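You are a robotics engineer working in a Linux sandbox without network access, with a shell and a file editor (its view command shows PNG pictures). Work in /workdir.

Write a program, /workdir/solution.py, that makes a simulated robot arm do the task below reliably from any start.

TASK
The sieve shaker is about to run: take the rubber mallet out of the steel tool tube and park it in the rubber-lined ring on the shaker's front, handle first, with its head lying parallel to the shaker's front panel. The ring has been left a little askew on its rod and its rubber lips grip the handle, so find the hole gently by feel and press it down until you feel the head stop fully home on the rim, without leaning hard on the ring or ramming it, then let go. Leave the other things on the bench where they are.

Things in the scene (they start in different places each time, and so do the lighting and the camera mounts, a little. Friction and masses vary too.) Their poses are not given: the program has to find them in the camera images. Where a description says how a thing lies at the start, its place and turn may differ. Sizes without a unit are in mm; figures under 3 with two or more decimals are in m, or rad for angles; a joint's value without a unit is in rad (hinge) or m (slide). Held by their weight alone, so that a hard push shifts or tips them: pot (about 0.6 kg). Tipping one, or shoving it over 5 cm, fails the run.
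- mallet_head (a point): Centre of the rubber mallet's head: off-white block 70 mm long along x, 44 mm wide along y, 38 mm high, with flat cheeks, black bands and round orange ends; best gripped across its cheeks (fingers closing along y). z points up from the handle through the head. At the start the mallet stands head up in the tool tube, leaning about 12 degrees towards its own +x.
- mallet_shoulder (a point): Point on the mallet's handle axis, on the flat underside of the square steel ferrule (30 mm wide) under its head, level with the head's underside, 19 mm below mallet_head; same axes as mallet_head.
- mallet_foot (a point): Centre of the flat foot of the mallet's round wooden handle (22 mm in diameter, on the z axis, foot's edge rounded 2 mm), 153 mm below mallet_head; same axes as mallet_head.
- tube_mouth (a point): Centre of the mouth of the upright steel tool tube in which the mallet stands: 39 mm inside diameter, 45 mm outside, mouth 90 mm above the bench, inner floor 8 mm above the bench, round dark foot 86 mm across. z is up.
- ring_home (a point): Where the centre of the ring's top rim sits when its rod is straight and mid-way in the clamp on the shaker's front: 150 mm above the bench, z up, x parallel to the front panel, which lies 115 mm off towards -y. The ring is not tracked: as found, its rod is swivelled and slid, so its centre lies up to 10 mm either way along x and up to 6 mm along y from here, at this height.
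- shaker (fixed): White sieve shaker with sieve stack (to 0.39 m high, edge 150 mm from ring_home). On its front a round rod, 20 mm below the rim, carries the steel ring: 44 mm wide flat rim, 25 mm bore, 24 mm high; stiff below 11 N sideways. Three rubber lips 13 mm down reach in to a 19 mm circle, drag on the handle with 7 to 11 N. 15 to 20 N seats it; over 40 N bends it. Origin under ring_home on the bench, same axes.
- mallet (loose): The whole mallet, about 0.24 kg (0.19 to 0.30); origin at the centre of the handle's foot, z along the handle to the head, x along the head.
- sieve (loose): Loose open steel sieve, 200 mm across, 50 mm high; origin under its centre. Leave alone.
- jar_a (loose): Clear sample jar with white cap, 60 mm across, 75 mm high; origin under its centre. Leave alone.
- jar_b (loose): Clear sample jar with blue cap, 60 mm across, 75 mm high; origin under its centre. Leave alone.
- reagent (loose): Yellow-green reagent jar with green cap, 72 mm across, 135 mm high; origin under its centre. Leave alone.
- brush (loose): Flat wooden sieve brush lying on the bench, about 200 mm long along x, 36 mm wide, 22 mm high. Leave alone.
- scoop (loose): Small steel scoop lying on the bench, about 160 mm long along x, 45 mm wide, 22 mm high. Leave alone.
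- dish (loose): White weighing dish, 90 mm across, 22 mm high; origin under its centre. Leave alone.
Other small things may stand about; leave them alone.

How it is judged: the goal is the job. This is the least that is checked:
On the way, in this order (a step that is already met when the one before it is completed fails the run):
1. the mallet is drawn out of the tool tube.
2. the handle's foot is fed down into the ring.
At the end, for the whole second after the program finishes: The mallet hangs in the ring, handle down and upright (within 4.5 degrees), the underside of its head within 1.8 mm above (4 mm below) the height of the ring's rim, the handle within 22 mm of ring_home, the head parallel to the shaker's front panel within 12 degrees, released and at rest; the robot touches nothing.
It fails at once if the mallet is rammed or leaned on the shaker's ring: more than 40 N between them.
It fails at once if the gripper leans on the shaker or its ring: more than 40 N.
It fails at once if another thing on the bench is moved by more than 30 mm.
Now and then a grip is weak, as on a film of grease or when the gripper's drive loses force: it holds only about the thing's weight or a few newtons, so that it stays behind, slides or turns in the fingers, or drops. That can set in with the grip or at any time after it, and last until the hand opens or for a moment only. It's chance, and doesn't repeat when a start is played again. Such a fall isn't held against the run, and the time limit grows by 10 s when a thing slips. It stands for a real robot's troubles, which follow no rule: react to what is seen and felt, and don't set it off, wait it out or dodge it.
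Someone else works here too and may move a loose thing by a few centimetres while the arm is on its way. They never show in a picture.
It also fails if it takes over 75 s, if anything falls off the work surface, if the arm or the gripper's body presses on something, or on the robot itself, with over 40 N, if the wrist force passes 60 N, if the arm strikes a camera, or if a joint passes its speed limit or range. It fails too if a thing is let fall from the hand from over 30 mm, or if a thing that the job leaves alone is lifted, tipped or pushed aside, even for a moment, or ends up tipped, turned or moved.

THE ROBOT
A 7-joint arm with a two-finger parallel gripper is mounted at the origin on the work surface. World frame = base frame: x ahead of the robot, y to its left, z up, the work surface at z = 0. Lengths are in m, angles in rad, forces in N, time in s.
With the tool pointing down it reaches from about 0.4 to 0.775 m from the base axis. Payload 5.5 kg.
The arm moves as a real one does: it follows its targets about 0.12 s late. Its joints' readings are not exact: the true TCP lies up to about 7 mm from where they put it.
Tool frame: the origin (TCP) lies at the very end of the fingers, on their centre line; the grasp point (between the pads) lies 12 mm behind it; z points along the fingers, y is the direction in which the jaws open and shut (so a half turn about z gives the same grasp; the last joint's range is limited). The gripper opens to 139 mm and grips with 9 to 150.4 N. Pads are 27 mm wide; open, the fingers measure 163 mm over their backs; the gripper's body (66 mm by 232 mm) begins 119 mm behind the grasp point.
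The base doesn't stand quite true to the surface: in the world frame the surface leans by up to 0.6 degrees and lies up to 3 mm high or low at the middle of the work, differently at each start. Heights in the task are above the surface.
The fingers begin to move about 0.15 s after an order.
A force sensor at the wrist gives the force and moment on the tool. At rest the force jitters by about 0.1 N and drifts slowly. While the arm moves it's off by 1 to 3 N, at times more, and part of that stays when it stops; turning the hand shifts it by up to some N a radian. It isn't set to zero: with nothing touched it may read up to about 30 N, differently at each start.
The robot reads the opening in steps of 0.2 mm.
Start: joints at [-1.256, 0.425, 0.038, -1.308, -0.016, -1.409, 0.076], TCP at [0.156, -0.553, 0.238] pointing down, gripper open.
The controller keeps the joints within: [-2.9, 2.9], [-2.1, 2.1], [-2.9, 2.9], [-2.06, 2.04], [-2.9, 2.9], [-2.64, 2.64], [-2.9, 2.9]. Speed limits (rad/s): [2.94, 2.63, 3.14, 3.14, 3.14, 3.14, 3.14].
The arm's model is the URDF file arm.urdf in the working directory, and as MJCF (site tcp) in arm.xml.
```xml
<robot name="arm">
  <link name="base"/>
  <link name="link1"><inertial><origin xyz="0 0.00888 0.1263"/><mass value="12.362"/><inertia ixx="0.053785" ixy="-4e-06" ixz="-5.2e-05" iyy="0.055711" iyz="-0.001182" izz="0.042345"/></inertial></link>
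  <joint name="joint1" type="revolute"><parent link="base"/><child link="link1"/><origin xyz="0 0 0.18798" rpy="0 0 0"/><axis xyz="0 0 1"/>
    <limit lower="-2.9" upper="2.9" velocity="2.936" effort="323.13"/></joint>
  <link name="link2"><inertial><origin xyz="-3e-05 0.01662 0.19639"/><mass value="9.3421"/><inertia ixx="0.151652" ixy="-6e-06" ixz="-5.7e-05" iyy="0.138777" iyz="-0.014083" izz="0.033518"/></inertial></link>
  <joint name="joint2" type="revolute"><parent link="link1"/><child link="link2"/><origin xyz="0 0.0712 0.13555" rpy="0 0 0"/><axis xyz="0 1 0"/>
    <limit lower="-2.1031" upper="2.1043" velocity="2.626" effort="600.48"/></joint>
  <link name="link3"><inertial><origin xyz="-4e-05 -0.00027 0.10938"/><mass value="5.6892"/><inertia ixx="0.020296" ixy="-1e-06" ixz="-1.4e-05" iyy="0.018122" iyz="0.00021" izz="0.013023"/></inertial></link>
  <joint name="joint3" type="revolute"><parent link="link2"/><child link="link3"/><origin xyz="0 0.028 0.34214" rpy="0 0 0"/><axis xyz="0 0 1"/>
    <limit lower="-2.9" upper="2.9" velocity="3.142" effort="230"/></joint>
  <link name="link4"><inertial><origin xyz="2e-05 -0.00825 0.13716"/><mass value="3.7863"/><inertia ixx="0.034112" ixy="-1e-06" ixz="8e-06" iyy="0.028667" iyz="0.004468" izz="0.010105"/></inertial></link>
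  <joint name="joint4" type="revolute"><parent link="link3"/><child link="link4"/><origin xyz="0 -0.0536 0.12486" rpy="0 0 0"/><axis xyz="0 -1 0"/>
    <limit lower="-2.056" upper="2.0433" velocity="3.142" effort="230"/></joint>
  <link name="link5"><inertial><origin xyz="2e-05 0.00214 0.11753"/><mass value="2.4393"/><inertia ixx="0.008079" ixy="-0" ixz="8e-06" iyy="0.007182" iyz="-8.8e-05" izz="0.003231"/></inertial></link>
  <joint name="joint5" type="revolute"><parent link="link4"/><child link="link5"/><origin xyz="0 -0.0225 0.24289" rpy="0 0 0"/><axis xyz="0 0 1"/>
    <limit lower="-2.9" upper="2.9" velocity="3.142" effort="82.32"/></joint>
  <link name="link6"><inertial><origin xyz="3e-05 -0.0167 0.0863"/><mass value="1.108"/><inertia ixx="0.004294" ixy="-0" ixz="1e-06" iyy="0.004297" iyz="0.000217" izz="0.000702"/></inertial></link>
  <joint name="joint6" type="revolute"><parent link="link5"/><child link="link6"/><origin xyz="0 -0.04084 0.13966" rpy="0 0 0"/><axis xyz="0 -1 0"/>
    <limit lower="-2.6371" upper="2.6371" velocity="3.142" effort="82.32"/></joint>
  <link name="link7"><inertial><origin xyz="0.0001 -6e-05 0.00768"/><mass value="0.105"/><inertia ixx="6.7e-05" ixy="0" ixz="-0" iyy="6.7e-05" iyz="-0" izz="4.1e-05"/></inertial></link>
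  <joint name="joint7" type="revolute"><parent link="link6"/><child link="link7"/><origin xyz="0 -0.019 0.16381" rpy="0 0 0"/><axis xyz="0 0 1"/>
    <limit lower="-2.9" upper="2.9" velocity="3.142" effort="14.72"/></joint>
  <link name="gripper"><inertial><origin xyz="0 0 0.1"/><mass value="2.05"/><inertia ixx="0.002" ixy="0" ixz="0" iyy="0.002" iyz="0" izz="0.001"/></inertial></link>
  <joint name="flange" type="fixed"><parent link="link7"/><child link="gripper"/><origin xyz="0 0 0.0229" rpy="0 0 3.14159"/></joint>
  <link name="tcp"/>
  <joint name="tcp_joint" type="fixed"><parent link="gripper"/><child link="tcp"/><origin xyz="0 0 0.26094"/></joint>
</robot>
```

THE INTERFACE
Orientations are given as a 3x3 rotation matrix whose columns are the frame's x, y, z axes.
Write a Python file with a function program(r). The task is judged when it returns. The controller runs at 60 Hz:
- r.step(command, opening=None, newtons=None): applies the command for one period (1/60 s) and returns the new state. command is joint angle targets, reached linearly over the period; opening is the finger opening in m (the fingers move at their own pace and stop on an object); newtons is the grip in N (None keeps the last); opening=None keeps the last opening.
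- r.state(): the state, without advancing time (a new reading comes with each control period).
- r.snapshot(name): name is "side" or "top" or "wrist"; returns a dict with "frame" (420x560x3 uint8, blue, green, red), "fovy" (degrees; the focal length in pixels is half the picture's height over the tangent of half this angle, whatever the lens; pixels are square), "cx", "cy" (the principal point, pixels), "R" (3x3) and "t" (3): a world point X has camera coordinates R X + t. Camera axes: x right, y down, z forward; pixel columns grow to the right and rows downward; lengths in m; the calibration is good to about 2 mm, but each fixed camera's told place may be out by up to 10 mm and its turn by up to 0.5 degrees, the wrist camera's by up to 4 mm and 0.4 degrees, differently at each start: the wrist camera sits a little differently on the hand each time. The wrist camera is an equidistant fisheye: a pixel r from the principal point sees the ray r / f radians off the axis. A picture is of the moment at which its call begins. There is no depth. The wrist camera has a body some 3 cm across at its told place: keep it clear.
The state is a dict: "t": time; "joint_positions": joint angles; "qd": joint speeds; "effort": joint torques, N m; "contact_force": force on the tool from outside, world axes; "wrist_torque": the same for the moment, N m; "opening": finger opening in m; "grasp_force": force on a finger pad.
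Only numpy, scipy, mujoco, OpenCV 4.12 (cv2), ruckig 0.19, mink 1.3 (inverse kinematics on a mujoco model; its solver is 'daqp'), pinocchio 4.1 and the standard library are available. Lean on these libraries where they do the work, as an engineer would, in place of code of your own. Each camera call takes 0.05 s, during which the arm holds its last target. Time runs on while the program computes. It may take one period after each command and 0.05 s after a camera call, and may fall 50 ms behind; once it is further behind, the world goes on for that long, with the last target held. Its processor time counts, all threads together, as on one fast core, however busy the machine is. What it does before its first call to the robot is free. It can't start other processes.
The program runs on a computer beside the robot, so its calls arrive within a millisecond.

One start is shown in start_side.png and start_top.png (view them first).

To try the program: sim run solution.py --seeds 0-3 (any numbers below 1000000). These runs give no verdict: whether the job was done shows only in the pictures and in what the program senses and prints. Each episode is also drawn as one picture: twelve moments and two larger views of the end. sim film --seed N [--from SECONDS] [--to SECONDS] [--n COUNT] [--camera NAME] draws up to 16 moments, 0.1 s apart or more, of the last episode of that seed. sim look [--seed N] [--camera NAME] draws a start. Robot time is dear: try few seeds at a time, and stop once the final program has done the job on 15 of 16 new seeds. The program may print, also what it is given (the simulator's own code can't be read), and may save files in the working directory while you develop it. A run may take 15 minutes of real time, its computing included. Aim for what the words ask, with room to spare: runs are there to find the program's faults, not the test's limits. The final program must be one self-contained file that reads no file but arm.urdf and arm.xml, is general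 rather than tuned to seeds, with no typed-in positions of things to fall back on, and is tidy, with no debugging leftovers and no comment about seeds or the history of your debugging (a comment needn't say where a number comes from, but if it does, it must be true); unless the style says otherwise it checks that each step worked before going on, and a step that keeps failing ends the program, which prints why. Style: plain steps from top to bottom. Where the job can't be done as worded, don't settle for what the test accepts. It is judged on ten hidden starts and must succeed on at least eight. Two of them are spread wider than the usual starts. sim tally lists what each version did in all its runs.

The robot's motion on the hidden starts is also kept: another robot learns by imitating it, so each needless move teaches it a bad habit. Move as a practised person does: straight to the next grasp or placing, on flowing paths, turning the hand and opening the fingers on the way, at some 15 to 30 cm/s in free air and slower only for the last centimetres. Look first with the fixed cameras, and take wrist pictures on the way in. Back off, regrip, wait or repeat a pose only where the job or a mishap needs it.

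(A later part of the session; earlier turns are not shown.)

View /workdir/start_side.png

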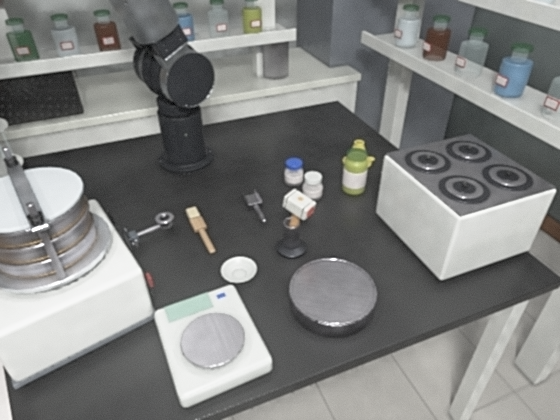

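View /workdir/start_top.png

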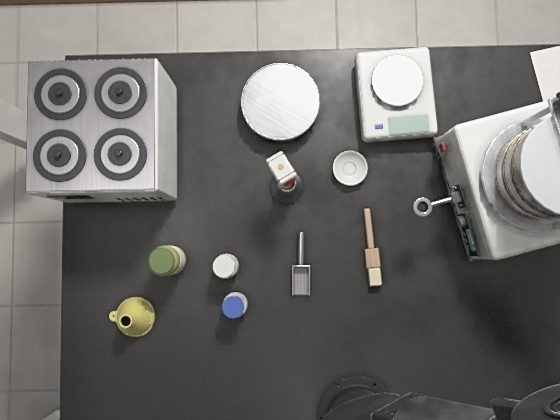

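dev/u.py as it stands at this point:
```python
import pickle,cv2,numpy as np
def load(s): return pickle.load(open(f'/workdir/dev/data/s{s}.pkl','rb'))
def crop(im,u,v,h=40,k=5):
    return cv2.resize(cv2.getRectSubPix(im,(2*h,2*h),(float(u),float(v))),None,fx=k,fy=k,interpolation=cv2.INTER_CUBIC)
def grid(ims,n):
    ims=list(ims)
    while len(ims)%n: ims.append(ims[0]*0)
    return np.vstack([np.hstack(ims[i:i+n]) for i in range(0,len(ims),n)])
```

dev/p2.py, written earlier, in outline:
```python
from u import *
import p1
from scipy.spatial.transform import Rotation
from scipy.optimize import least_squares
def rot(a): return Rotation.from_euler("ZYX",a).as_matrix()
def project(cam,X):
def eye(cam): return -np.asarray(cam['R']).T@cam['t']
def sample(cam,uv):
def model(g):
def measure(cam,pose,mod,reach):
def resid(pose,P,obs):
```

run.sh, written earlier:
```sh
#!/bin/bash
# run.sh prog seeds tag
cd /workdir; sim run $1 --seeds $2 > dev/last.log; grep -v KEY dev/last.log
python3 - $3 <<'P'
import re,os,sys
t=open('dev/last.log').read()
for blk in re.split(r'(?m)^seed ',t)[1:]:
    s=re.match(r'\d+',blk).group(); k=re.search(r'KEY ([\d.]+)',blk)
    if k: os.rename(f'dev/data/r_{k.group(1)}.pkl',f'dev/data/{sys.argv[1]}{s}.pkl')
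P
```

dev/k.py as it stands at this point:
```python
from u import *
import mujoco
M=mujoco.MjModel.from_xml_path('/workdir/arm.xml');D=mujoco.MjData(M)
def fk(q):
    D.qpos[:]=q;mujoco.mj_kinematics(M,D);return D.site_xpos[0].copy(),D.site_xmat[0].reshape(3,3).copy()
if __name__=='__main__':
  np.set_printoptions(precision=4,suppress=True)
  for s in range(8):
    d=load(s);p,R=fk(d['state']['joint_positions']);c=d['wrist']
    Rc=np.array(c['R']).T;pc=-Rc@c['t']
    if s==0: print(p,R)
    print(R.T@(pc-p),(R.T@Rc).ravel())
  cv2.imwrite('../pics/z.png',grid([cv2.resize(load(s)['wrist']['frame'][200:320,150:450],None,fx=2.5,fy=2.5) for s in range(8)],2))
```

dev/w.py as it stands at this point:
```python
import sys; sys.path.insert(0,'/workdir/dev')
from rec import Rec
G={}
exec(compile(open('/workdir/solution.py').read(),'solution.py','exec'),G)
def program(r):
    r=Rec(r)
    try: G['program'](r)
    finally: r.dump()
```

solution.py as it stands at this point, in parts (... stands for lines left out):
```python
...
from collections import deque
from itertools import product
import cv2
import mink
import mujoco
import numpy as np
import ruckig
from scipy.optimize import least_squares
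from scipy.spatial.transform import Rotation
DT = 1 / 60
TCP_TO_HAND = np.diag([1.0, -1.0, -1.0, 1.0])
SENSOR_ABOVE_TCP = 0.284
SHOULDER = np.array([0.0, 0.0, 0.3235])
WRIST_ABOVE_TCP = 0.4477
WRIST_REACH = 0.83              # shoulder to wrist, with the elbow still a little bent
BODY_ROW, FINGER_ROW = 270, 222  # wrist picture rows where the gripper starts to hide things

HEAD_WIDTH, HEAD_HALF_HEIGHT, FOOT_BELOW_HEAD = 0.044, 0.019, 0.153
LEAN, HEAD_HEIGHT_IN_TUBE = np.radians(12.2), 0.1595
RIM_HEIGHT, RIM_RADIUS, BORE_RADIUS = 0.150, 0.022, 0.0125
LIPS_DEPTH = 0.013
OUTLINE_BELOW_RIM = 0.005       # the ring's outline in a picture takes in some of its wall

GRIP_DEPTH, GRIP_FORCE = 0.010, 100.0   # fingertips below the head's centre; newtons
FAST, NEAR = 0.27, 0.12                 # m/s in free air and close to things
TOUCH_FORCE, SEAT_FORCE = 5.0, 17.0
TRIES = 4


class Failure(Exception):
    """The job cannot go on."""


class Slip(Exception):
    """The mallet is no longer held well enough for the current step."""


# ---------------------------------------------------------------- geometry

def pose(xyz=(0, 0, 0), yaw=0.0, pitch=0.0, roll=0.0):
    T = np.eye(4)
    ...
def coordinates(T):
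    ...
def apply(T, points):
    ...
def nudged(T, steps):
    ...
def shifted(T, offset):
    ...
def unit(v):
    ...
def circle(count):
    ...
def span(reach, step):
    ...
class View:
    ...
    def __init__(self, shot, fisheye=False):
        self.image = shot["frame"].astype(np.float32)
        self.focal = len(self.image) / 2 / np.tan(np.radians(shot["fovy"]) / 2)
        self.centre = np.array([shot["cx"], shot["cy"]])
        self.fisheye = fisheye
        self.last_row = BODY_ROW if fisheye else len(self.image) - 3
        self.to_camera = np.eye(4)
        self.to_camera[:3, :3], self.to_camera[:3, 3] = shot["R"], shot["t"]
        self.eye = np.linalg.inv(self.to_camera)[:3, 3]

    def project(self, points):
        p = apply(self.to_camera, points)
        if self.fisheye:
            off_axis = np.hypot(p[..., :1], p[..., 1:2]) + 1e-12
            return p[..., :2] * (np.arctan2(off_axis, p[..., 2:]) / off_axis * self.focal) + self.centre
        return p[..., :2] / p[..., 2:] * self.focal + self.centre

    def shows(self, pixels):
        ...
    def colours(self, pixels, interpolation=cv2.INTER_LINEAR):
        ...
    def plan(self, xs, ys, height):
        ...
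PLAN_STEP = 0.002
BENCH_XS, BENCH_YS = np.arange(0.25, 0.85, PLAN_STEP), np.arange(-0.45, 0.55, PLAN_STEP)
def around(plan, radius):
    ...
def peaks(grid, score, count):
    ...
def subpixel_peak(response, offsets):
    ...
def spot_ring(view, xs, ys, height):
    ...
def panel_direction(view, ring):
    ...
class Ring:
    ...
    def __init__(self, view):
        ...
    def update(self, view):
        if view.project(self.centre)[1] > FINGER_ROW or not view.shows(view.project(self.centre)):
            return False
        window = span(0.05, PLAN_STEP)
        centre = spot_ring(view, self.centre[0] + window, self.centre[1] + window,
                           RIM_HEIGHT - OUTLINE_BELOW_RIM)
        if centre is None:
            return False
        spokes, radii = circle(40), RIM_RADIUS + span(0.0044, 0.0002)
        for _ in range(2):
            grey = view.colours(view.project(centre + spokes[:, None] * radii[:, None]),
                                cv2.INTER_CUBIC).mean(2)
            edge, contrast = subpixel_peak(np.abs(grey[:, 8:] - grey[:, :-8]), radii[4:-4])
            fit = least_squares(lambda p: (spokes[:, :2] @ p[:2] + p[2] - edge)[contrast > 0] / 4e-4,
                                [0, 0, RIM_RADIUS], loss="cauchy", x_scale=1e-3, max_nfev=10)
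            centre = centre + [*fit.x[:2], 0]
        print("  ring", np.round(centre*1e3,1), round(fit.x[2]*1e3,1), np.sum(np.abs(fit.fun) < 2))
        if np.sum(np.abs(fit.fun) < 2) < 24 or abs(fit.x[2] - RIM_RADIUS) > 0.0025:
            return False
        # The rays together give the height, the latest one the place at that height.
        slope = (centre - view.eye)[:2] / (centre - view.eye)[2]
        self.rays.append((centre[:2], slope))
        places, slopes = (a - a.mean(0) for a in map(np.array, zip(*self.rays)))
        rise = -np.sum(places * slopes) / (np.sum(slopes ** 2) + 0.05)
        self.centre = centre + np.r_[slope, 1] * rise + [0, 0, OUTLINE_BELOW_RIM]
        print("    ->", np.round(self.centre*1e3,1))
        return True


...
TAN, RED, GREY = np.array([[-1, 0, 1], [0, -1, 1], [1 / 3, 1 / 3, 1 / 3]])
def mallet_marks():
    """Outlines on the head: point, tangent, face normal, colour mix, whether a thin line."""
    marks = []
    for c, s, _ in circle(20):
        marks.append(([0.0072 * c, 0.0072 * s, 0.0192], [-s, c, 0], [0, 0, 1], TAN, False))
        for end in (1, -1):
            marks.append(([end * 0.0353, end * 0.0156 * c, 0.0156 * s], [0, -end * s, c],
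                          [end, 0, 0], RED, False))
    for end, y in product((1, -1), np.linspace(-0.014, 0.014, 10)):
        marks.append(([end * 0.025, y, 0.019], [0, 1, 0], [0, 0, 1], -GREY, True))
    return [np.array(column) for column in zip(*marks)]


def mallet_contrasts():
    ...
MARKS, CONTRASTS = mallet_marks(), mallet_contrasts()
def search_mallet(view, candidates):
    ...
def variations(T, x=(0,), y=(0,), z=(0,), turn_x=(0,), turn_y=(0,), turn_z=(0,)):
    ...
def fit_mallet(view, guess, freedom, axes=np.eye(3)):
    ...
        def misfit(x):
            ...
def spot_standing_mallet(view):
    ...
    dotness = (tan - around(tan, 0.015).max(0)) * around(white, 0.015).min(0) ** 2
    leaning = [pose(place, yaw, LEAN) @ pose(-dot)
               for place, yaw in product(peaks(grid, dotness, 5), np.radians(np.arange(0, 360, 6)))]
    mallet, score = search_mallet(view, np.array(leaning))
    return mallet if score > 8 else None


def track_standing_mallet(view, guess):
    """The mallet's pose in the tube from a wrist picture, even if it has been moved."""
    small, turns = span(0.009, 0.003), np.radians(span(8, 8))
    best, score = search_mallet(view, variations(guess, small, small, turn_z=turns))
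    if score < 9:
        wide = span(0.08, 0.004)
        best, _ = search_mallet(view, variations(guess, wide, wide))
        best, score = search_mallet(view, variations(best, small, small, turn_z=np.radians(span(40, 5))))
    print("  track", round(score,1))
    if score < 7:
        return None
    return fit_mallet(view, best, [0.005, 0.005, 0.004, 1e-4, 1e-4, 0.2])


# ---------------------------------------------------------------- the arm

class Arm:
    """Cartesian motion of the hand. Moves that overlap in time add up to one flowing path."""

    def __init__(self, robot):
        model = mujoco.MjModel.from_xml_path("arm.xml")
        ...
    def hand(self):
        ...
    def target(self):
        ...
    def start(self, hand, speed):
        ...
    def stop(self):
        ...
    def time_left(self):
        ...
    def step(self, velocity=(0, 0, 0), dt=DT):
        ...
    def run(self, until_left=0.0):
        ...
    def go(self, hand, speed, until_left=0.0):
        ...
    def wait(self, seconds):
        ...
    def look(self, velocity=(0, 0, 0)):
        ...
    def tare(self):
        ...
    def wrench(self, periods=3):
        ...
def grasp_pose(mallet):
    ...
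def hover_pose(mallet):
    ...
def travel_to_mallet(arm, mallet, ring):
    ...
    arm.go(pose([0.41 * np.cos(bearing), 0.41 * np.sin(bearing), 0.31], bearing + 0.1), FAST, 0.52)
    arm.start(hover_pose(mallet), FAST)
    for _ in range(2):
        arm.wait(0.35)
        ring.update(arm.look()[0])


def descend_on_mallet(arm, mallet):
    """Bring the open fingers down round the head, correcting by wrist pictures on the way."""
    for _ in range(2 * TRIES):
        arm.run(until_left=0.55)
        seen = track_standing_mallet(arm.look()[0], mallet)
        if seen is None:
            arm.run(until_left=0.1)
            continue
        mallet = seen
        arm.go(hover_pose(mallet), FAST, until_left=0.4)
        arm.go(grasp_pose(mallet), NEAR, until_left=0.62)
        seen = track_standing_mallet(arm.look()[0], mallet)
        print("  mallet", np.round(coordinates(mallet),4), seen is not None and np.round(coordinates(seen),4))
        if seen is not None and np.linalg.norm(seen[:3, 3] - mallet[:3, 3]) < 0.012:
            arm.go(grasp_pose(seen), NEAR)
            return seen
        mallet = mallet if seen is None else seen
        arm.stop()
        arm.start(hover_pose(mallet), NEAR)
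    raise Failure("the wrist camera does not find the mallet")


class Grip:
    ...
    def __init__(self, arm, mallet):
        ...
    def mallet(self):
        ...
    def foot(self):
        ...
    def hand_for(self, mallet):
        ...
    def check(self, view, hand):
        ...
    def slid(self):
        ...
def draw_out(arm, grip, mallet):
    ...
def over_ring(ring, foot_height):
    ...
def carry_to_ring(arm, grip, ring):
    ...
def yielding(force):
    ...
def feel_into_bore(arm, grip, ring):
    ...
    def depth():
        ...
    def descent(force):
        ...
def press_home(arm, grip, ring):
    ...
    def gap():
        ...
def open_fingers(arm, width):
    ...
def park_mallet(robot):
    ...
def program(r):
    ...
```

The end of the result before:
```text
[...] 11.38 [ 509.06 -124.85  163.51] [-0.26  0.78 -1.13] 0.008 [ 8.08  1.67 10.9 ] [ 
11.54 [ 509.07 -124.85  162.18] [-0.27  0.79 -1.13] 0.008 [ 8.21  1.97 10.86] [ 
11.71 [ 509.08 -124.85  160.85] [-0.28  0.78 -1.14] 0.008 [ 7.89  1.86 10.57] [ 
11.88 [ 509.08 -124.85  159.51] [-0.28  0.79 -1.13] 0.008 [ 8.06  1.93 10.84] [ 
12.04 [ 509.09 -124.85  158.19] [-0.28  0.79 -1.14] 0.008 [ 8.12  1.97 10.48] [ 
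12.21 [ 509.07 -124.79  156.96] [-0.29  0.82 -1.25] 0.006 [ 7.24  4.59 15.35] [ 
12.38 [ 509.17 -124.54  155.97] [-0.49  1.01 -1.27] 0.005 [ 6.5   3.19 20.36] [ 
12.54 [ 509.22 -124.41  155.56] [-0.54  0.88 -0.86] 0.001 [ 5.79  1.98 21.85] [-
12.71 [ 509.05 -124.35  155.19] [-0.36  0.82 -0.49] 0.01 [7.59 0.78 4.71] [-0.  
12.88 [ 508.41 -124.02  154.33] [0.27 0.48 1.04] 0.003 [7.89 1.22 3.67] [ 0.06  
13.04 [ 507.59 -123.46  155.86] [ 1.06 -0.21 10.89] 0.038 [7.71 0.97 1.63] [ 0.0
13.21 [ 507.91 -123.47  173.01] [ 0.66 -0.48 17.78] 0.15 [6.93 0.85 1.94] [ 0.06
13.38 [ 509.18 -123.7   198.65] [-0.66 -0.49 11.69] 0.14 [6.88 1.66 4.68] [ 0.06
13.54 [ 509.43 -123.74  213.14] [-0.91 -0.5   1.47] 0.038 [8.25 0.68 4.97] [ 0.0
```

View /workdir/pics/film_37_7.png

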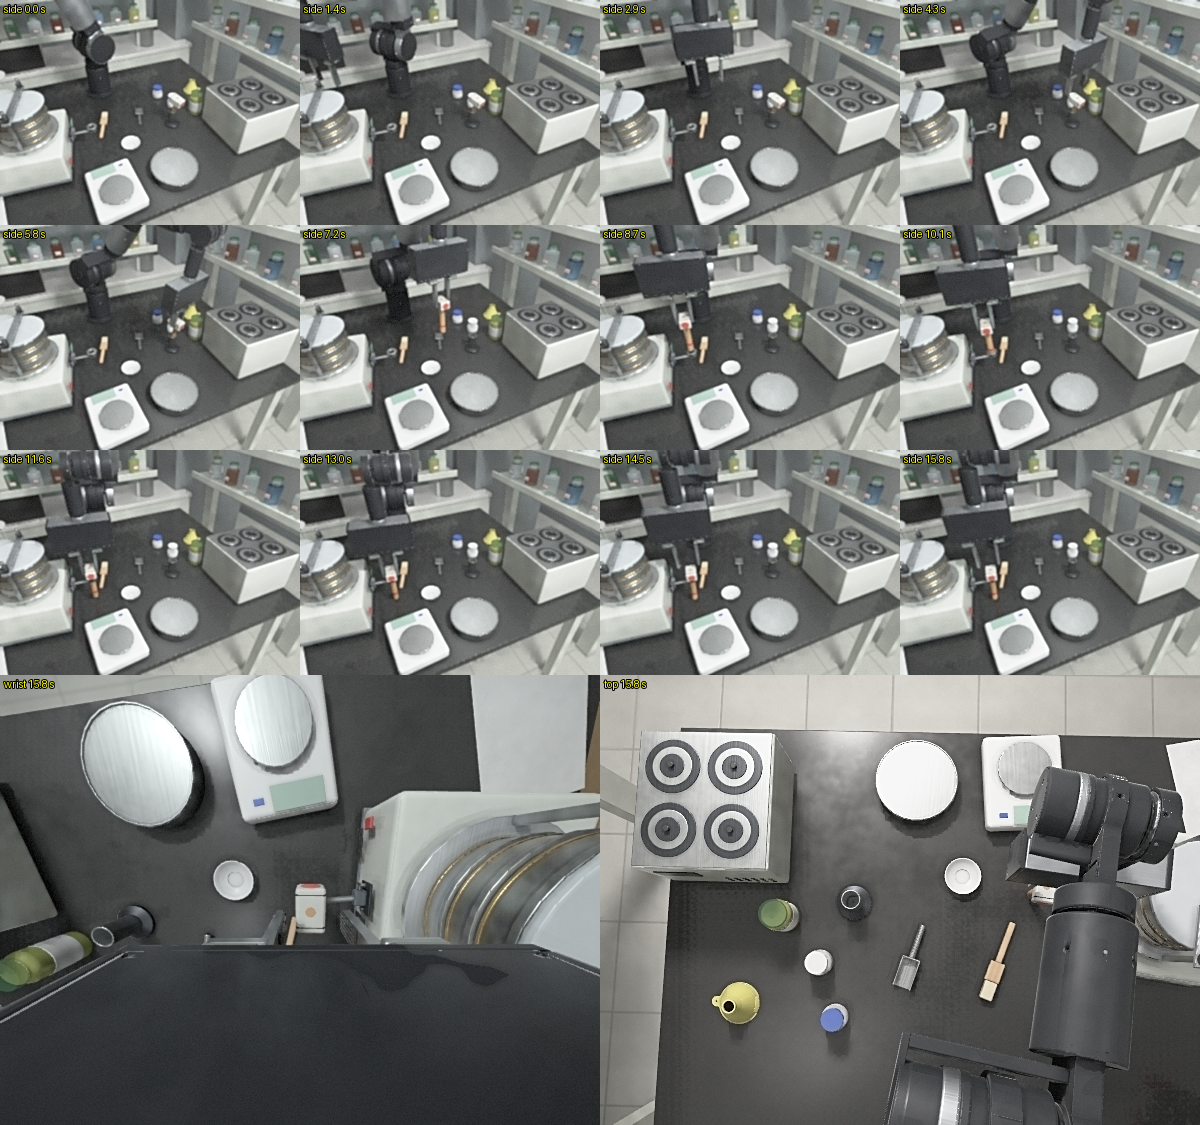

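```bash
cd /workdir/dev; cat > o2.py <<'E'
import sys,io,contextlib; sys.path.insert(0,'/workdir')
from u import *
from solution import *
import solution as S,k
np.set_printoptions(precision=1,suppress=True,linewidth=200)
def handof(st):
    p,R=k.fk(st['joint_positions']);T=np.eye(4);T[:3,:3]=R;T[:3,3]=p;return T@TCP_TO_HAND
if __name__=='__main__':
  ims=[]
  for f in sys.argv[1:]:
    log,pics=pickle.load(open(f'data/{f}.pkl','rb'));out=[];kk=0
    for n,st,p in pics:
        if n=='wrist' and st['grasp_force']>10:
            v=View(p,True);h=handof(st)
            g,sc=search_mallet(v,h@variations(pose([-.008*(f[0]=='b'),0,.011]),x=span(.003,.003),z=span(.005,.005)))
            q=fit_mallet(v,g,[0.005, 0.002, 0.005, 1e-4, 0.15, 0.01],h[:3,:3])
            out.append(coordinates(np.linalg.inv(h)@q) if q is not None else np.full(6,np.nan))
            if kk in(1,4): ims.append(crop(p['frame'],298,238,45,4))
            kk+=1
    out=np.array(out);print(f,'pitch',np.degrees(out[:,4]),'\n   z',out[:,2]*1e3)
  cv2.imwrite('../pics/z.png',grid(ims,4))
E
python3 o2.py b3 b4 b5 c5 c6 c7 c8
```

View /workdir/pics/z.png

```text
b3 pitch [-1.7 -1.6 -1.6 -1.5 -1.4 -1.3 -1.5 -1.5 -1.3 -1.  -1.1 -1.1 -0.9 -1.3 -1.3 -1.6 -1.5 -1.6] 
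   z [7.  6.5 6.4 6.1 6.3 6.4 6.7 6.8 6.8 7.2 7.  6.5 6.9 7.6 6.7 5.8 6.4 6.6]
b4 pitch [-1.  -0.7 -0.9 -0.9 -0.4 -0.2 -0.6 -0.1 -0.4 -0.6 -0.6 -0.6 -0.4 -0.7 -0.8 -1.2 -0.9 -0.7] 
   z [7.1 7.2 7.3 7.3 8.  7.8 7.2 8.4 7.8 7.9 7.1 7.7 8.1 7.4 6.9 8.6 8.  8.5]
b5 pitch [-0.3 -0.4 -0.3 -0.4 -0.1  0.3 -0.5  0.  -0.4  0. ] 
   z [9.3 8.5 8.1 9.5 8.9 9.1 7.5 9.6 7.6 9.4]
c5 pitch [-0.7 -0.9 -0.8 -0.8 -1.  -0.7 -0.6 -0.2 -0.5 -0.7 -0.7 -1.  -0.8] 
   z [10.7 10.6 10.3 10.7 10.1 10.8 10.7 10.6  9.9 11.  10.9 11.  10.4]
c6 pitch [-0.2 -0.2 -0.2 -0.4 -0.3  0.  -0.2 -0.2  0.3 -0.3  0.  -0.1 -0.3] 
   z [ 9.9  9.8  9.9  8.8  9.2  9.1 11.3 11.4 11.6 11.3 11.5 12.3 11.4]
c7 pitch [-1.8 -1.8 -1.7 -1.1 -1.5 -1.  -0.8 -0.7 -0.8 -1.4 -1.1 -1.1 -1.1] 
   z [10.5  9.2  9.9  6.8  6.8  6.4  7.1  7.2  7.   7.4  7.   7.3  6.6]
c8 pitch [-0.4 -0.1 -0.5  0.1 -0.3  0.1  0.3  0.1 -0.2 -0.2 -0.3 -0.6 -0.4] 
   z [11.8 12.8 12.2 12.4 12.7 12.7 13.6 13.3 13.3 12.8 13.  12.9 11.8]
```

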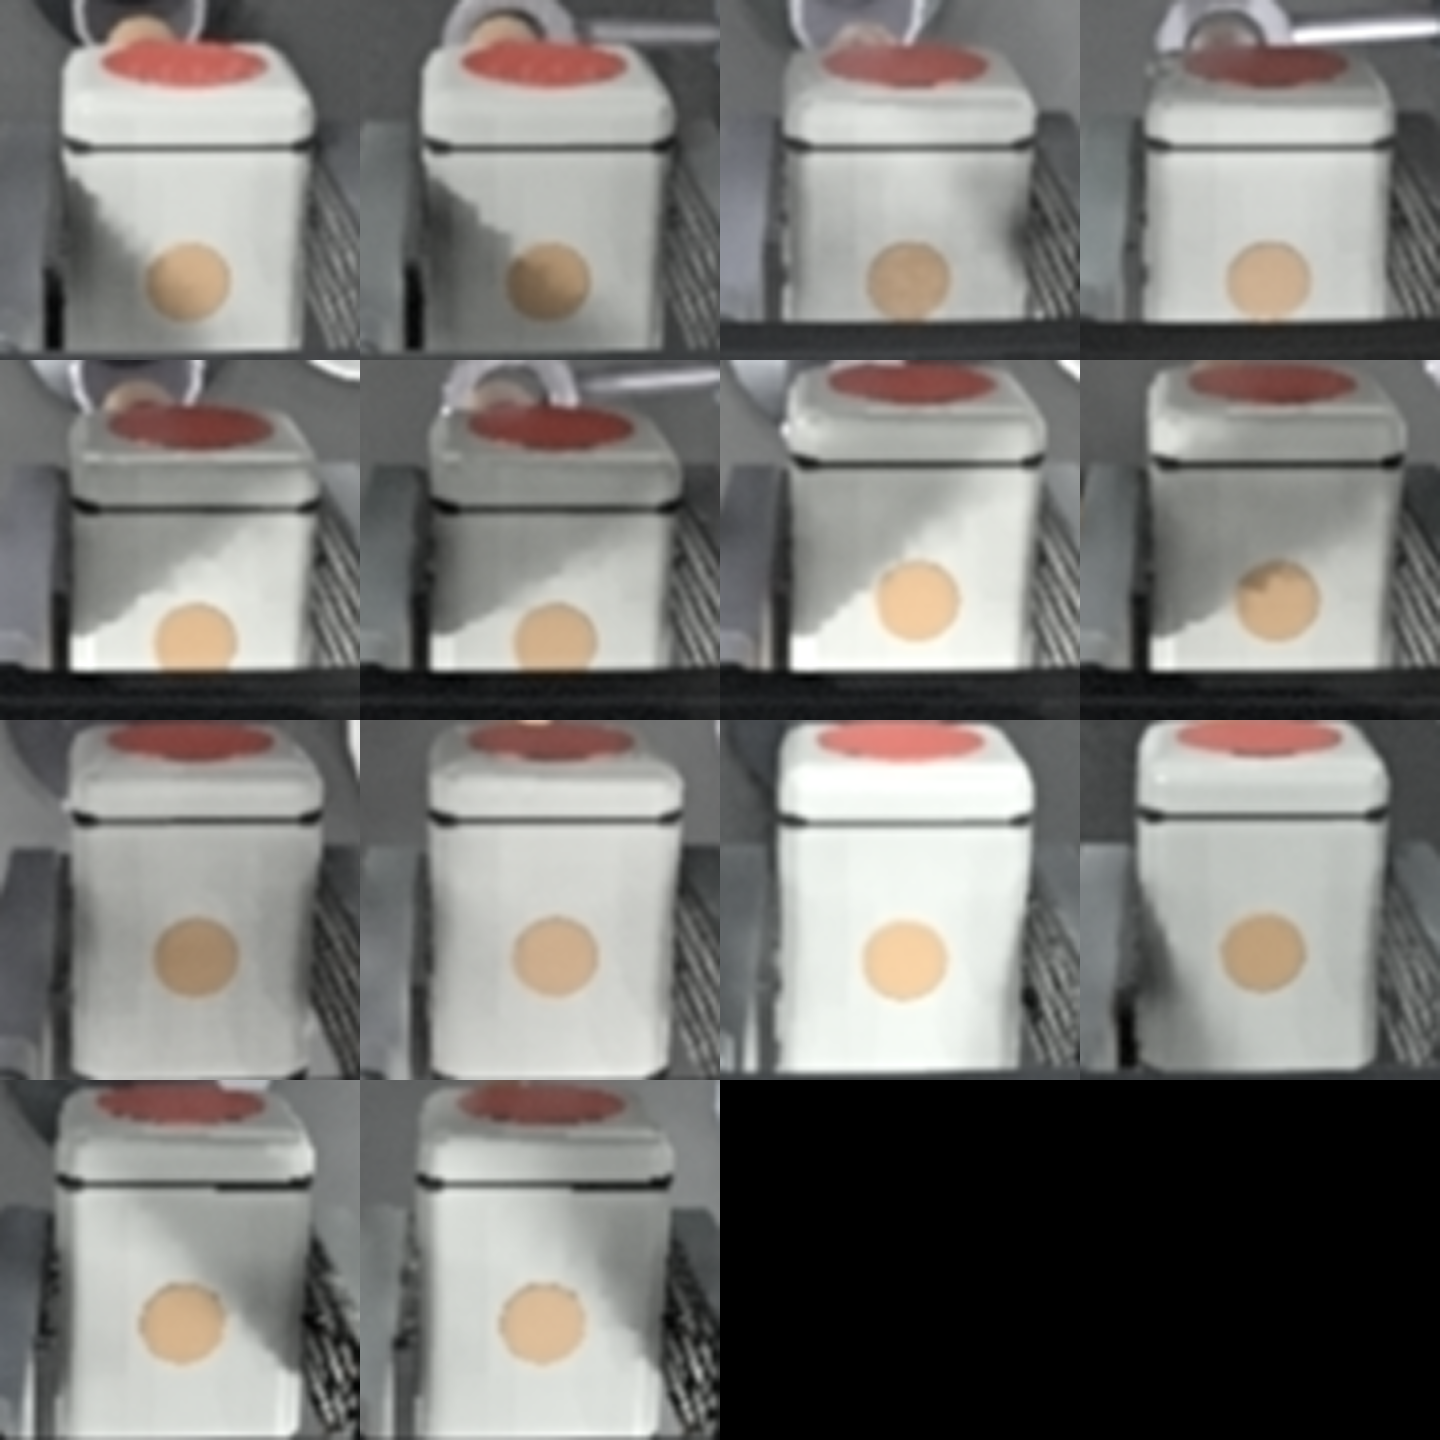

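```bash
cd /workdir/dev; cat > cal.py <<'E'
from o2 import *
import p2
np.set_printoptions(precision=2,suppress=True,linewidth=200)
g0=np.array([.0072,.025,.0156,.0353,.0192,.019])
runs=[]
for f in sys.argv[1:]:
    log,pics=pickle.load(open(f'data/{f}.pkl','rb'))
    m=spot_standing_mallet(View(pics[0][2]));obs=[]
    for n,st,p in pics:
        if n!='wrist': continue
        h=handof(st)
        if st['grasp_force']>5 or st['t']>6.3: break
        if np.linalg.norm(h[:3,3]-m[:3,3])>0.16: continue
        with contextlib.redirect_stdout(io.StringIO()): q=track_standing_mallet(View(p,True),m)
        if q is None: continue
        m=q;obs.append(p2.measure(p,coordinates(q),p2.model(g0),2))
    runs.append((coordinates(m),obs))
def f(x,parts=False):
    P=p2.model(np.r_[x[:5],.019])[0];out=[];k=5+4*len(runs)
    for i,(p,obs) in enumerate(runs):
        y=x[5+4*i:9+4*i]
        for o in obs:
            d=x[k:k+3];k+=3
            out.append(np.r_[p2.resid(np.r_[y[:3]+d,y[3],LEAN,0],P,[o])/.3,d/.0004])
    return out if parts else np.concatenate(out)
x0=np.r_[g0[:5],np.concatenate([p[:4] for p,o in runs]),np.zeros(3*sum(len(o) for p,o in runs))]
r=least_squares(f,x0,loss='soft_l1',x_scale='jac',max_nfev=40)
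print(r.x[:5]*1e3,np.median(abs(r.fun))*.3,np.sqrt(np.diag(np.linalg.inv(r.jac.T@r.jac)))[:5]*1e3)
for i,(p,obs) in enumerate(runs): print(len(obs),p[:3]*1e3,r.x[5+4*i:8+4*i]*1e3)
E
python3 cal.py a3 a4 a5 b3 b4 b5 c5 c6 c7 c8
```

```text
[ 7.15 24.97 16.09 35.36 19.42] 0.15073379269319748 [0.02 0.04 0.1  0.08 0.1 ]
6 [582.6  168.16 161.52] [582.21 168.15 160.62]
6 [540.43 194.52 160.88] [540.63 194.94 160.6 ]
6 [611.6  120.81 158.32] [611.67 120.84 157.81]
3 [582.36 168.14 161.  ] [582.19 168.14 160.46]
3 [540.26 194.52 160.25] [540.59 194.67 160.65]
3 [611.65 121.   158.31] [611.57 120.8  157.58]
2 [611.19 120.76 156.84] [612.02 120.4  157.78]
2 [596.71 127.15 165.96] [596.9  127.07 166.49]
2 [529.76 298.33 163.76] [530.3  298.35 164.89]
2 [546.77 132.66 159.88] [547.75 132.72 161.07]
```

```bash
cd /workdir; sed -i 's/0.0072 \* c, 0.0072 \* s, 0.0192/0.00715 * c, 0.00715 * s, 0.0194/; s/end \* 0.0353, end \* 0.0156 \* c, 0.0156 \* s/end * 0.0354, end * 0.016 * c, 0.016 * s/' solution.py; cd dev;  python3 o2.py b3 b4 b5 c5 c6 c7 c8
```

```text
b3 pitch [-1.1 -1.3 -1.3 -1.3 -1.2 -1.1 -1.3 -1.2 -1.  -0.7 -0.9 -0.5 -0.7 -0.9 -1.2 -1.3 -1.2 -1.3] 
   z [6.1 5.8 5.9 6.  5.3 5.7 5.8 5.8 6.2 6.5 6.4 6.3 5.9 7.  5.5 5.5 6.1 5.9]
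b4 pitch [-0.6 -0.4 -0.3 -0.5 -0.2  0.   0.   0.1  0.1  0.  -0.1  0.   0.  -0.5 -0.5 -0.9 -0.4 -0.4] 
   z [6.5 6.5 6.9 7.4 7.3 7.2 7.4 8.3 7.4 7.8 7.  7.1 8.7 6.  6.1 7.6 7.6 7.9]
b5 pitch [ 0.1  0.  -0.1 -0.1  0.2  0.4  0.1  0.1  0.3  0.4] 
   z [9.3 8.2 7.9 8.6 8.  8.7 7.8 8.2 7.1 8.5]
c5 pitch [-0.4 -0.5 -0.4 -0.6 -0.6 -0.3 -0.2 -0.1 -0.1 -0.4 -0.3 -0.6 -0.4] 
   z [10.  10.4  9.4 10.2 10.3 10.1 10.1 10.1  9.6 10.4 10.6 10.2  9.9]
c6 pitch [-0.1  0.   0.2 -0.1  0.   0.3  0.2  0.3  0.6  0.   0.3  0.4  0. ] 
   z [ 9.3  9.3  9.4  8.5  8.6  8.4 10.6 11.3 10.7 11.1 11.2 11.8 10.7]
c7 pitch [-1.3 -1.5 -1.4 -0.6 -0.8 -0.6 -0.6 -0.4 -0.4 -1.  -0.9 -0.8 -0.6] 
   z [9.9 8.8 9.4 6.3 6.6 6.  6.4 6.5 6.5 6.3 6.5 6.  6.3]
c8 pitch [-0.   0.2 -0.1  1.   0.2  0.4  0.6  0.5  0.3  0.1 -0.2 -0.3 -0.2] 
   z [11.8 12.3 11.8 11.6 12.4 12.1 12.4 12.5 12.7 12.  12.4 11.6 10.6]
```

```bash
cd /workdir; python3 - <<'E'
s=open('solution.py').read()
s=s.replace("OUTLINE_BELOW_RIM = 0.005 ","OUTLINE_BELOW_RIM = 0.0025").replace("+ 0.05)\n        self.centre","+ 0.15)\n        self.centre")
s=s.replace("GRIP_DEPTH, GRIP_FORCE = 0.010, 100.0 ","GRIP_DEPTH, GRIP_FORCE = 0.012, 100.0 ").replace("5.0, 17.0","5.0, 15.5")
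a=s.index("def track_standing_mallet");b=s.index("# ---------------------------------------------------------------- the arm")
s=s[:a]+'''def leaning_from(mallet, pivot):
    """The pose with the same dot and heading whose handle passes through the pivot."""
    dot = apply(mallet, [0, 0, HEAD_HALF_HEIGHT])
    turn, _ = Rotation.align_vectors([dot - pivot], [mallet[:3, 2]])
    turned = nudged(mallet, np.r_[0, 0, 0, turn.as_rotvec()])
    return shifted(turned, dot - apply(turned, [0, 0, HEAD_HALF_HEIGHT]))


def track_standing_mallet(view, guess, pivot=None):
    """The standing mallet's pose from a wrist picture, even if it has been moved.

    It keeps the guessed lean, or, given a pivot, leans whichever way its head lies from there.
    """
    small = span(0.009, 0.003)
    best, score = search_mallet(view, variations(guess, small, small, turn_z=np.radians(span(8, 8))))
    if score < 10 or pivot is not None:
        wide, turns = span(0.08, 0.004), np.radians(span(40 if pivot is None else 90, 5))
        best, _ = search_mallet(view, variations(guess, wide, wide))
        best, score = search_mallet(view, variations(best, small, small, turn_z=turns))
    print("  track", round(score,1))
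    if score < 7:
        return None
    for _ in range(1 if pivot is None else 2):
        best = best if pivot is None else leaning_from(best, pivot)
        best = fit_mallet(view, best, [0.005, 0.005, 0.004, 1e-4, 1e-4, 0.2])
        if best is None:
            return None
    return best


'''+s[b:]
a=s.index("def descend_on_mallet")
s=s[:a]+'''def descend_on_mallet(arm, mallet, pivot):
    """Bring the open fingers down round the head, correcting by wrist pictures on the way."""
    for _ in range(TRIES):
        arm.run(until_left=0.55)
        seen = track_standing_mallet(arm.look()[0], mallet, pivot)
        if seen is None:
            arm.run()
            continue
        mallet = seen
        arm.go(hover_pose(mallet), FAST, until_left=0.4)
        arm.go(grasp_pose(mallet), NEAR, until_left=0.62)
        seen = track_standing_mallet(arm.look()[0], mallet, pivot)
        print("  mallet", np.round(coordinates(mallet),4), seen is not None and np.round(coordinates(seen),4))
        if seen is not None and np.linalg.norm(seen[:3, 3] - mallet[:3, 3]) < 0.012:
            arm.go(grasp_pose(seen), NEAR)
            return seen
        mallet = mallet if seen is None else seen
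        arm.stop()
        arm.go(hover_pose(mallet), NEAR)
    raise Dropped("the wrist camera does not find the mallet in the tube")


def open_fingers(arm, width):
    arm.opening, start = width, arm.state["opening"]
    for _ in range(90):
        arm.step()
        if arm.state["opening"] > start + 0.75 * (width - start):
            return
    raise Failure("the fingers do not open")


class Grip:
    """Closes the fingers on the head and keeps track of the mallet's pose in the hand."""

    def __init__(self, arm, mallet):
        self.arm = arm
        arm.opening, arm.newtons = 0.0, GRIP_FORCE
        for _ in range(45):
            arm.step()
            if arm.state["grasp_force"] > 0.8 * GRIP_FORCE:
                break
        # The pads square the cheeks up and centre them; only the pitch is the mallet's own.
        x, _, z, _, pitch, _ = coordinates(np.linalg.inv(arm.hand()) @ mallet)
        self.held = self.first = pose([x, 0, z], pitch=pitch)
        view, hand = arm.look()
        seen = self.fit_unturned(view, hand)
        if seen is not None:
            self.held = self.first = seen

    def mallet(self):
        return self.arm.hand() @ self.held

    def foot(self):
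        return apply(self.mallet(), [0, 0, -FOOT_BELOW_HEAD])

    def hand_for(self, mallet):
        return mallet @ np.linalg.inv(self.held)

    def slid(self):
        """How far the head has moved up (+) or down (-) the fingers."""
        return self.held[2, 3] - self.first[2, 3]

    def weak(self):
        return self.arm.state["grasp_force"] < 0.6 * GRIP_FORCE

    def fit_unturned(self, view, hand):
        seen = fit_mallet(view, hand @ self.held, [0.003, 0.003, 0.002, 1e-4, 1e-4, 0.01], hand[:3, :3])
        return None if seen is None else np.linalg.inv(hand) @ seen

    def feel(self):
        """Raises Dropped if the fingers have shut on nothing; squeezes harder if they slacken."""
        if self.arm.state["opening"] < HEAD_WIDTH - 0.008:
            raise Dropped("the mallet has left the fingers")
        if self.weak():
            if self.arm.newtons != FULL_GRIP_FORCE: print("  WEAK", round(self.arm.state["t"],2))
            self.arm.newtons = FULL_GRIP_FORCE

    def run(self, until_left=0.0):
        while self.arm.time_left() > until_left:
            self.arm.step()
            self.feel()

    def watch(self, view, hand):
        """Measure the head's pose in the hand anew if it has shifted there."""
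        self.feel()
        seen = self.fit_unturned(view, hand)
        if seen is not None and np.all(np.abs(seen - self.held)[:3, 3] < [0.0008, 0.0008, 0.0025]):
            return
        grid = variations(self.held, x=span(0.012, 0.003), z=span(0.03, 0.005), turn_y=np.radians(span(32, 8)))
        guess, score = search_mallet(view, hand @ grid)
        seen = fit_mallet(view, guess, [0.005, 0.001, 0.01, 1e-4, 0.15, 0.01], hand[:3, :3])
        if seen is not None:
            self.held = np.linalg.inv(hand) @ seen
        print("  MOVED", round(self.arm.state["t"],2), seen is not None and np.round(coordinates(self.held)*1e3,1), score, self.arm.state["grasp_force"])


def tube_pivot(mallet):
    """The point on the tube's axis through which the handle of a leaning mallet passes."""
    return apply(mallet, [0, 0, -0.110])


def draw_out(arm, grip, mallet):
    """Lift the mallet clear of the tube, bringing it upright over the tube's middle.

    Returns False, with the mallet back down in the tube, if the grip does not hold.
    """
    if grip.weak():
        return False
    lifted = pose([*tube_pivot(mallet)[:2], CARRY_HEIGHT], coordinates(mallet)[3])
    arm.start(grip.hand_for(lifted), 0.2)
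    try:
        grip.run(until_left=arm.time_left() - 0.3)
        grip.watch(*arm.look())
        if grip.weak() or grip.slid() < -0.004:
            arm.stop()
            arm.go(shifted(grip.hand_for(mallet), [0, 0, 0.002]), 0.08)
            return False
        grip.run(until_left=0.58)
        grip.watch(*arm.look())
    except Dropped:
        arm.stop()
        return False
    return True


def take_from_tube(arm, mallet, pivot=None):
    """Grasp the head and draw the mallet out. Returns the grip and the tube's pivot."""
    for _ in range(TRIES):
        mallet = descend_on_mallet(arm, mallet, pivot)
        pivot = tube_pivot(mallet)
        grip = Grip(arm, mallet)
        if draw_out(arm, grip, mallet):
            return grip, pivot
        print("The grip did not hold; grasping again.")
        open_fingers(arm, APPROACH_OPENING)
        arm.go(hover_pose(mallet), NEAR)
    raise Failure("the mallet keeps slipping out of the fingers at the tube")


def over_ring(ring, foot_height):
    return pose(ring.centre + [0, 0, foot_height + FOOT_BELOW_HEAD], ring.yaw)


def carry_to_ring(arm, grip, ring):
    """Bring the foot just over the bore, sighting the ring past the head on the way in."""
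    sighting = apply(pose(ring.centre, ring.yaw), [-0.012, 0.015, 0])
    arm.start(pose([*sighting[:2], CARRY_HEIGHT - grip.held[2, 3]], ring.yaw), FAST)
    for left in (0.85, 0.48):
        grip.run(until_left=left)
        view, hand = arm.look()
        ring.update(view)
        grip.watch(view, hand)
    arm.start(grip.hand_for(over_ring(ring, 0.013)), NEAR)
    grip.run(until_left=0.2)
    grip.watch(*arm.look())
    arm.start(grip.hand_for(over_ring(ring, 0.013)), NEAR)
    grip.run(until_left=0.05)


def yielding(force):
    """Sideways velocity that gives way to the ring's push."""
    push = np.linalg.norm(force[:2])
    return unit(force[:2]) * min(0.0012 * max(push - 1.0, 0.0), 0.008)


def feel_into_bore(arm, grip, ring):
    """Lower the foot. If it lands on the rim, the wrist moment tells which side of the foot
    is touching: slide the other way under a light load until the foot drops in."""
    def depth():
        return ring.centre[2] - grip.foot()[2]

    for _ in range(15):
        arm.step([0, 0, -0.02])
    arm.tare()
    while arm.wrench()[2] < 2.5 and depth() < 0.006:
        arm.step([0, 0, -0.02])
        grip.feel()
    print("  touch", round(arm.state["t"],2), round(depth()*1e3,1), np.round(arm.wrench(),2))
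    if depth() >= 0.006:
        return True
    rim, touching_side = depth(), np.zeros(2)
    arm.goal[2] = arm.hand()[2, 3] - 0.0005
    for _ in range(round(4 / DT)):
        force, moment = np.split(arm.wrench(), 2)
        if depth() > rim + 0.005:
            print("  in", round(arm.state["t"],2), np.round((grip.foot()-ring.centre)*1e3,1))
            return True
        lever = grip.foot() - apply(arm.hand(), [0, 0, SENSOR_ABOVE_TCP])
        about_foot = moment - np.cross(lever, force)
        if force[2] > 2:
            touching_side += 0.06 * (np.array([-about_foot[1], about_foot[0]]) / force[2] - touching_side)
        slide = -0.006 * touching_side / max(np.linalg.norm(touching_side), 0.008)
        descent = np.clip(0.003 * (TOUCH_FORCE - force[2]), -0.01, 0.012)
        arm.step([*(slide * np.clip(force[2] / 3, 0, 1) + 0.5 * yielding(force)), -descent])
        grip.feel()
    return False


def press_home(arm, grip, ring):
    """Push the handle through the lips until the head stops on the rim.

    Returns False if the head slides up the fingers instead.
    """
    speed, drags = 0.02, [0.0]
    for period in range(round(8 / DT)):
        force = arm.wrench()[:3]
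        gap = grip.mallet()[2, 3] - HEAD_HALF_HEIGHT - ring.centre[2]
        seat_force = np.clip(np.median(drags) + 5, SEAT_FORCE, 20)
        if force[2] > seat_force and gap < 0.006:
            grip.watch(*arm.look())
            print("  seated", round(arm.state["t"],2), round(gap*1e3,1), np.round(arm.wrench(),1), np.median(drags), grip.slid())
            return grip.slid() < 0.004 and arm.wrench()[2] > seat_force - 2
        gliding = ring.centre[2] - grip.foot()[2] > LIPS_DEPTH + 0.006 and force[2] > 5 and not grip.weak()
        if gliding:
            drags.append(force[2])
        allowed = np.clip(3.5 * (gap - 0.004), 0.011, 0.09 if gliding else 0.025)
        speed = min(speed + 0.3 * DT, allowed * np.clip((seat_force + 3 - force[2]) / 6, -0.2, 1))
        velocity = [*yielding(force), -speed]
        if period % 14 == 13 and (gap > 0.006 or not gliding):
            grip.watch(*arm.look(velocity))
        else:
            arm.step(velocity)
        if grip.slid() > 0.005 or gap < -0.012:
            return False
    raise Failure("the handle jams in the ring")


def regrip_in_ring(arm, grip, ring):
    """Let the ring hold the mallet for a moment, take the head afresh and set it upright."""
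    mallet = grip.mallet()
    pivot = apply(mallet, [0, 0, ring.centre[2] - LIPS_DEPTH - mallet[2, 3]])
    arm.goal[2] = arm.hand()[2, 3]
    open_fingers(arm, HEAD_WIDTH + 0.01)
    arm.go(grasp_pose(mallet), NEAR)
    mallet = track_standing_mallet(arm.look()[0], mallet, pivot)
    if mallet is None:
        raise Dropped("the mallet has left the ring")
    arm.go(grasp_pose(mallet), NEAR)
    grip = Grip(arm, mallet)
    height = np.linalg.norm(grip.mallet()[:3, 3] - pivot)
    arm.go(grip.hand_for(pose(pivot + [0, 0, height], ring.yaw)), 0.05)
    print("  regrip", np.round(coordinates(mallet),3), np.round(arm.wrench(),1))
    return grip


def put_in_ring(arm, grip, ring):
    """Feed the handle into the ring and press the head home. Returns the mallet's pose."""
    for _ in range(TRIES):
        if feel_into_bore(arm, grip, ring):
            break
        print("The foot did not find the bore; looking again.")
        arm.go(shifted(arm.hand(), [0, 0, 0.02]), NEAR, until_left=0.1)
        arm.go(grip.hand_for(over_ring(ring, 0.025) @ pose([-0.03, 0.06, 0])), NEAR)
        carry_to_ring(arm, grip, ring)
    else:
        raise Failure("the foot does not find the bore")
    for _ in range(TRIES):
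        if press_home(arm, grip, ring):
            return grip.mallet()
        print("The head slid in the fingers; gripping again.")
        grip = regrip_in_ring(arm, grip, ring)
    raise Failure("the head keeps sliding in the fingers before it is home")


def park_mallet(robot):
    arm = Arm(robot)

    # 1. Find the ring and the mallet with the top camera.
    top = View(robot.snapshot("top"))
    ring, mallet = Ring(top), spot_standing_mallet(top)
    if mallet is None:
        raise Failure("the mallet is not to be seen")
    print("  top", np.round(coordinates(mallet),3), ring.centre, ring.yaw)

    # 2. Grasp the head and draw the mallet out of the tube.
    arm.opening = APPROACH_OPENING
    travel_to_mallet(arm, mallet, ring)
    grip, pivot = take_from_tube(arm, mallet)

    # 3. Feed the handle into the ring and press the head home.
    carry_to_ring(arm, grip, ring)
    seated = put_in_ring(arm, grip, ring)

    # 4. Let go and withdraw.
    open_fingers(arm, 0.07)
    arm.go(shifted(arm.hand(), [0, 0, 0.06]), 0.18)


def program(r):
    try:
        park_mallet(r)
    except (Failure, Dropped) as reason:
        print("Stopped:", reason)
'''
s=s.replace('''class Slip(Exception):
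    """The mallet is no longer held well enough for the current step."""''','''class Dropped(Exception):
    """The mallet is neither in the hand nor where it was left."""''')
s=s.replace("TRIES = 4","TRIES = 4\nFULL_GRIP_FORCE = 150.0\nAPPROACH_OPENING = 0.1\nCARRY_HEIGHT = RIM_HEIGHT + 0.025 + FOOT_BELOW_HEAD")
s=s.replace('''        print("  ring", np.round(centre*1e3,1), round(fit.x[2]*1e3,1), np.sum(np.abs(fit.fun) < 2))\n''','').replace('print("    ->", np.round(self.centre*1e3,1))','print("  ring", np.round(self.centre*1e3,1), np.sum(np.abs(fit.fun) < 2))')
open('solution.py','w').write(s)
E
sed -i 's/    finally: r.dump()/    finally:\n        for n in ("top","side","wrist"): r.snapshot(n)\n        r.dump()/' dev/w.py
dev/run.sh dev/w.py 9-16 d | grep -v drawn
```

```text
seed 9: ran (15.31 s, 0.14 s of it while the program computed)
  peaks (forces smoothed over 0.04 s; joint_speed as a share of its limit): {'wrist_N': 20.18, 'joint_speed': 0.25}
  printed:
      top [ 0.543  0.28   0.16   0.524  0.213 -0.   ] [ 0.58 -0.2   0.15] 0.05235987755982989
      ring [ 582.6 -205.1  150. ] 39
      ring [ 582.8 -205.4  150.2] 36
      track 13.0
      track 13.6
      mallet [ 0.5364  0.2811  0.1618  0.5104  0.2129 -0.    ] [ 0.5354  0.2804  0.1589  0.5108  0.2129 -0.    ]
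      ring [ 580.6 -205.5  152.5] 38
      ring [ 580.7 -205.9  152.9] 36
      touch 9.69 6.1 [-0.54 -0.55  0.33 -0.13  0.19  0.  ]
      seated 12.79 -2.9 [-1.5  4.  18.7  0.9  0.5 -0. ] 11.631755217517775 0.0
seed 10: ran (14.22 s, 0.14 s of it while the program computed)
  peaks (forces smoothed over 0.04 s; joint_speed as a share of its limit): {'wrist_N': 19.56, 'joint_speed': 0.25}
  printed:
      top [ 0.5    0.092  0.16   0.419  0.213 -0.   ] [ 0.576 -0.216  0.15 ] -0.13962634015954636
      ring [ 588.5 -214.5  150. ] 40
      ring [ 587.2 -214.1  150.1] 27
      track 14.9
      track 12.8
      mallet [ 0.504   0.0972  0.1618  0.421   0.2129 -0.    ] [ 0.5024  0.0972  0.1597  0.4213  0.2129 -0.    ]
      ring [ 584.6 -212.5  150.8] 39
      ring [ 585.2 -213.   151.4] 40
      touch 8.39 6.2 [-0.23  0.3   0.04  0.03  0.1   0.01]
      seated 11.71 -5.6 [-1.2  4.5 17.8  1.   0.5 -0.1] 8.774871169044237 0.0
seed 11: ran (15.32 s, 0.15 s of it while the program computed)
  peaks (forces smoothed over 0.04 s; joint_speed as a share of its limit): {'wrist_N': 18.78, 'joint_speed': 0.25}
  printed:
      top [ 0.637  0.186  0.16  -0.524  0.213  0.   ] [ 0.548 -0.2    0.15 ] -0.17453292519943295
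      ring [ 561.5 -198.5  150. ] 26
      ring [ 561.2 -197.7  149.7] 24
      track 11.3
      track 13.1
      mallet [ 0.6487  0.192   0.1574 -0.5264  0.2129 -0.    ] [ 0.647   0.1901  0.1575 -0.5271  0.2129 -0.    ]
      ring [ 559.8 -199.4  153. ] 27
      ring [ 560.2 -201.2  153.4] 24
      touch 9.32 6.1 [-0.3   0.31  0.44  0.01  0.11 -0.  ]
      seated 12.8 -7.6 [-0.7  4.2 18.1  0.9  0.3 -0. ] 8.335513611132644 0.0
seed 12: ran (14.19 s, 0.14 s of it while the program computed)
  peaks (forces smoothed over 0.04 s; joint_speed as a share of its limit): {'wrist_N': 19.06, 'joint_speed': 0.27}
  printed:
      top [ 0.546  0.22   0.16  -0.419  0.213  0.   ] [ 0.5   -0.134  0.15 ] -0.15707963267948966
      ring [ 512.4 -137.4  150. ] 40
      ring [ 510.9 -138.4  151.2] 40
      track 11.9
      track 14.7
      mallet [ 0.5511  0.2175  0.1659 -0.4546  0.2129  0.    ] [ 0.5501  0.2181  0.1643 -0.4539  0.2129  0.    ]
      ring [ 508.2 -137.5  153.3] 39
      ring [ 508.7 -137.4  153.7] 38
      touch 9.04 6.0 [-0.35 -0.13  0.57  0.01  0.23 -0.  ]
      seated 11.68 0.1 [-0.8  3.4 18.6  0.8  0.4 -0. ] 11.091797906927782 0.0
seed 13: ran (15.02 s, 0.08 s of it while the program computed)
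  peaks (forces smoothed over 0.04 s; joint_speed as a share of its limit): {'wrist_N': 18.73, 'joint_speed': 0.33}
  printed:
      top [ 0.658  0.286  0.16  -0.105  0.213 -0.   ] [ 0.552 -0.154  0.15 ] 0.05235987755982989
      ring [ 551.5 -160.2  150. ] 40
      ring [ 551.1 -160.   150. ] 40
      track 11.9
      track 11.4
      mallet [ 0.6533  0.2837  0.1626 -0.1553  0.2129 -0.    ] [ 0.652   0.2837  0.1615 -0.1509  0.2129 -0.    ]
      ring [ 549.6 -159.1  150.5] 37
      ring [ 550.4 -159.4  150.6] 36
      touch 9.75 6.1 [-0.17 -2.86  2.27 -1.25  0.21 -0.02]
      seated 12.5 -0.9 [-1.8  4.1 18.3  0.8  0.5 -0. ] 9.44243612571877 0.0
seed 14: ran (15.34 s, 0.11 s of it while the program computed)
  peaks (forces smoothed over 0.04 s; joint_speed as a share of its limit): {'wrist_N': 19.59, 'joint_speed': 0.25}
  printed:
      top [0.458 0.111 0.16  0.314 0.213 0.   ] [ 0.576 -0.196  0.15 ] 0.17453292519943295
      ring [ 585.5 -201.9  150. ] 40
      ring [ 584.2 -202.9  151.2] 26
      track 12.0
      track 14.1
      mallet [ 0.4637  0.1041  0.1629  0.2647  0.2129 -0.    ] [ 0.4624  0.1047  0.1601  0.2638  0.2129 -0.    ]
      ring [ 581.8 -201.8  152.7] 39
      ring [ 581.7 -201.7  153.3] 38
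      touch 8.19 1.7 [ 0.04  0.75  2.65  0.21  0.09 -0.  ]
      in 9.81 [-3.6 -0.2 -6.9]
      seated 12.82 -3.1 [-0.4  5.9 18.4  1.4  0.2 -0. ] 10.485554657053163 0.0
seed 15: ran (16.23 s, 0.1 s of it while the program computed)
  peaks (forces smoothed over 0.04 s; joint_speed as a share of its limit): {'wrist_N': 18.49, 'joint_speed': 0.22}
  printed:
      top [ 0.542  0.229  0.16  -0.209  0.213 -0.   ] [ 0.556 -0.142  0.15 ] -0.22689280275926285
      track 11.6
      track 13.3
      mallet [ 0.5477  0.2367  0.161  -0.1793  0.2129 -0.    ] [ 0.5456  0.2335  0.1588 -0.1774  0.2129 -0.    ]
      touch 8.97 2.9 [-0.11  0.88  2.75  0.39  0.01 -0.01]
      in 10.55 [ 4.2  1.8 -7.9]
      seated 13.72 -5.4 [ 0.3  3.9 17.4  0.8  0.1 -0.1] 9.74296940024089 0.0
seed 16: ran (13.88 s, 0.13 s of it while the program computed)
  peaks (forces smoothed over 0.04 s; joint_speed as a share of its limit): {'wrist_N': 17.55, 'joint_speed': 0.24}
  printed:
      top [ 0.63   0.072  0.16   0.419  0.213 -0.   ] [ 0.54 -0.2   0.15] -0.06981317007977318
      ring [ 556.3 -188.   150. ] 39
      ring [ 553.8 -189.7  152.2] 40
      track 15.4
      track 12.0
      mallet [0.6391 0.0832 0.1664 0.4353 0.2129 0.    ] [0.638  0.0832 0.1646 0.4294 0.2129 0.    ]
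      ring [ 551.  -189.9  156.7] 40
      touch 8.43 6.1 [-0.54  1.74  0.98  0.62  0.19  0.  ]
      seated 11.37 -2.5 [-0.8  3.4 17.3  0.6  0.4 -0. ] 10.425312961727347 0.0
8 run
```

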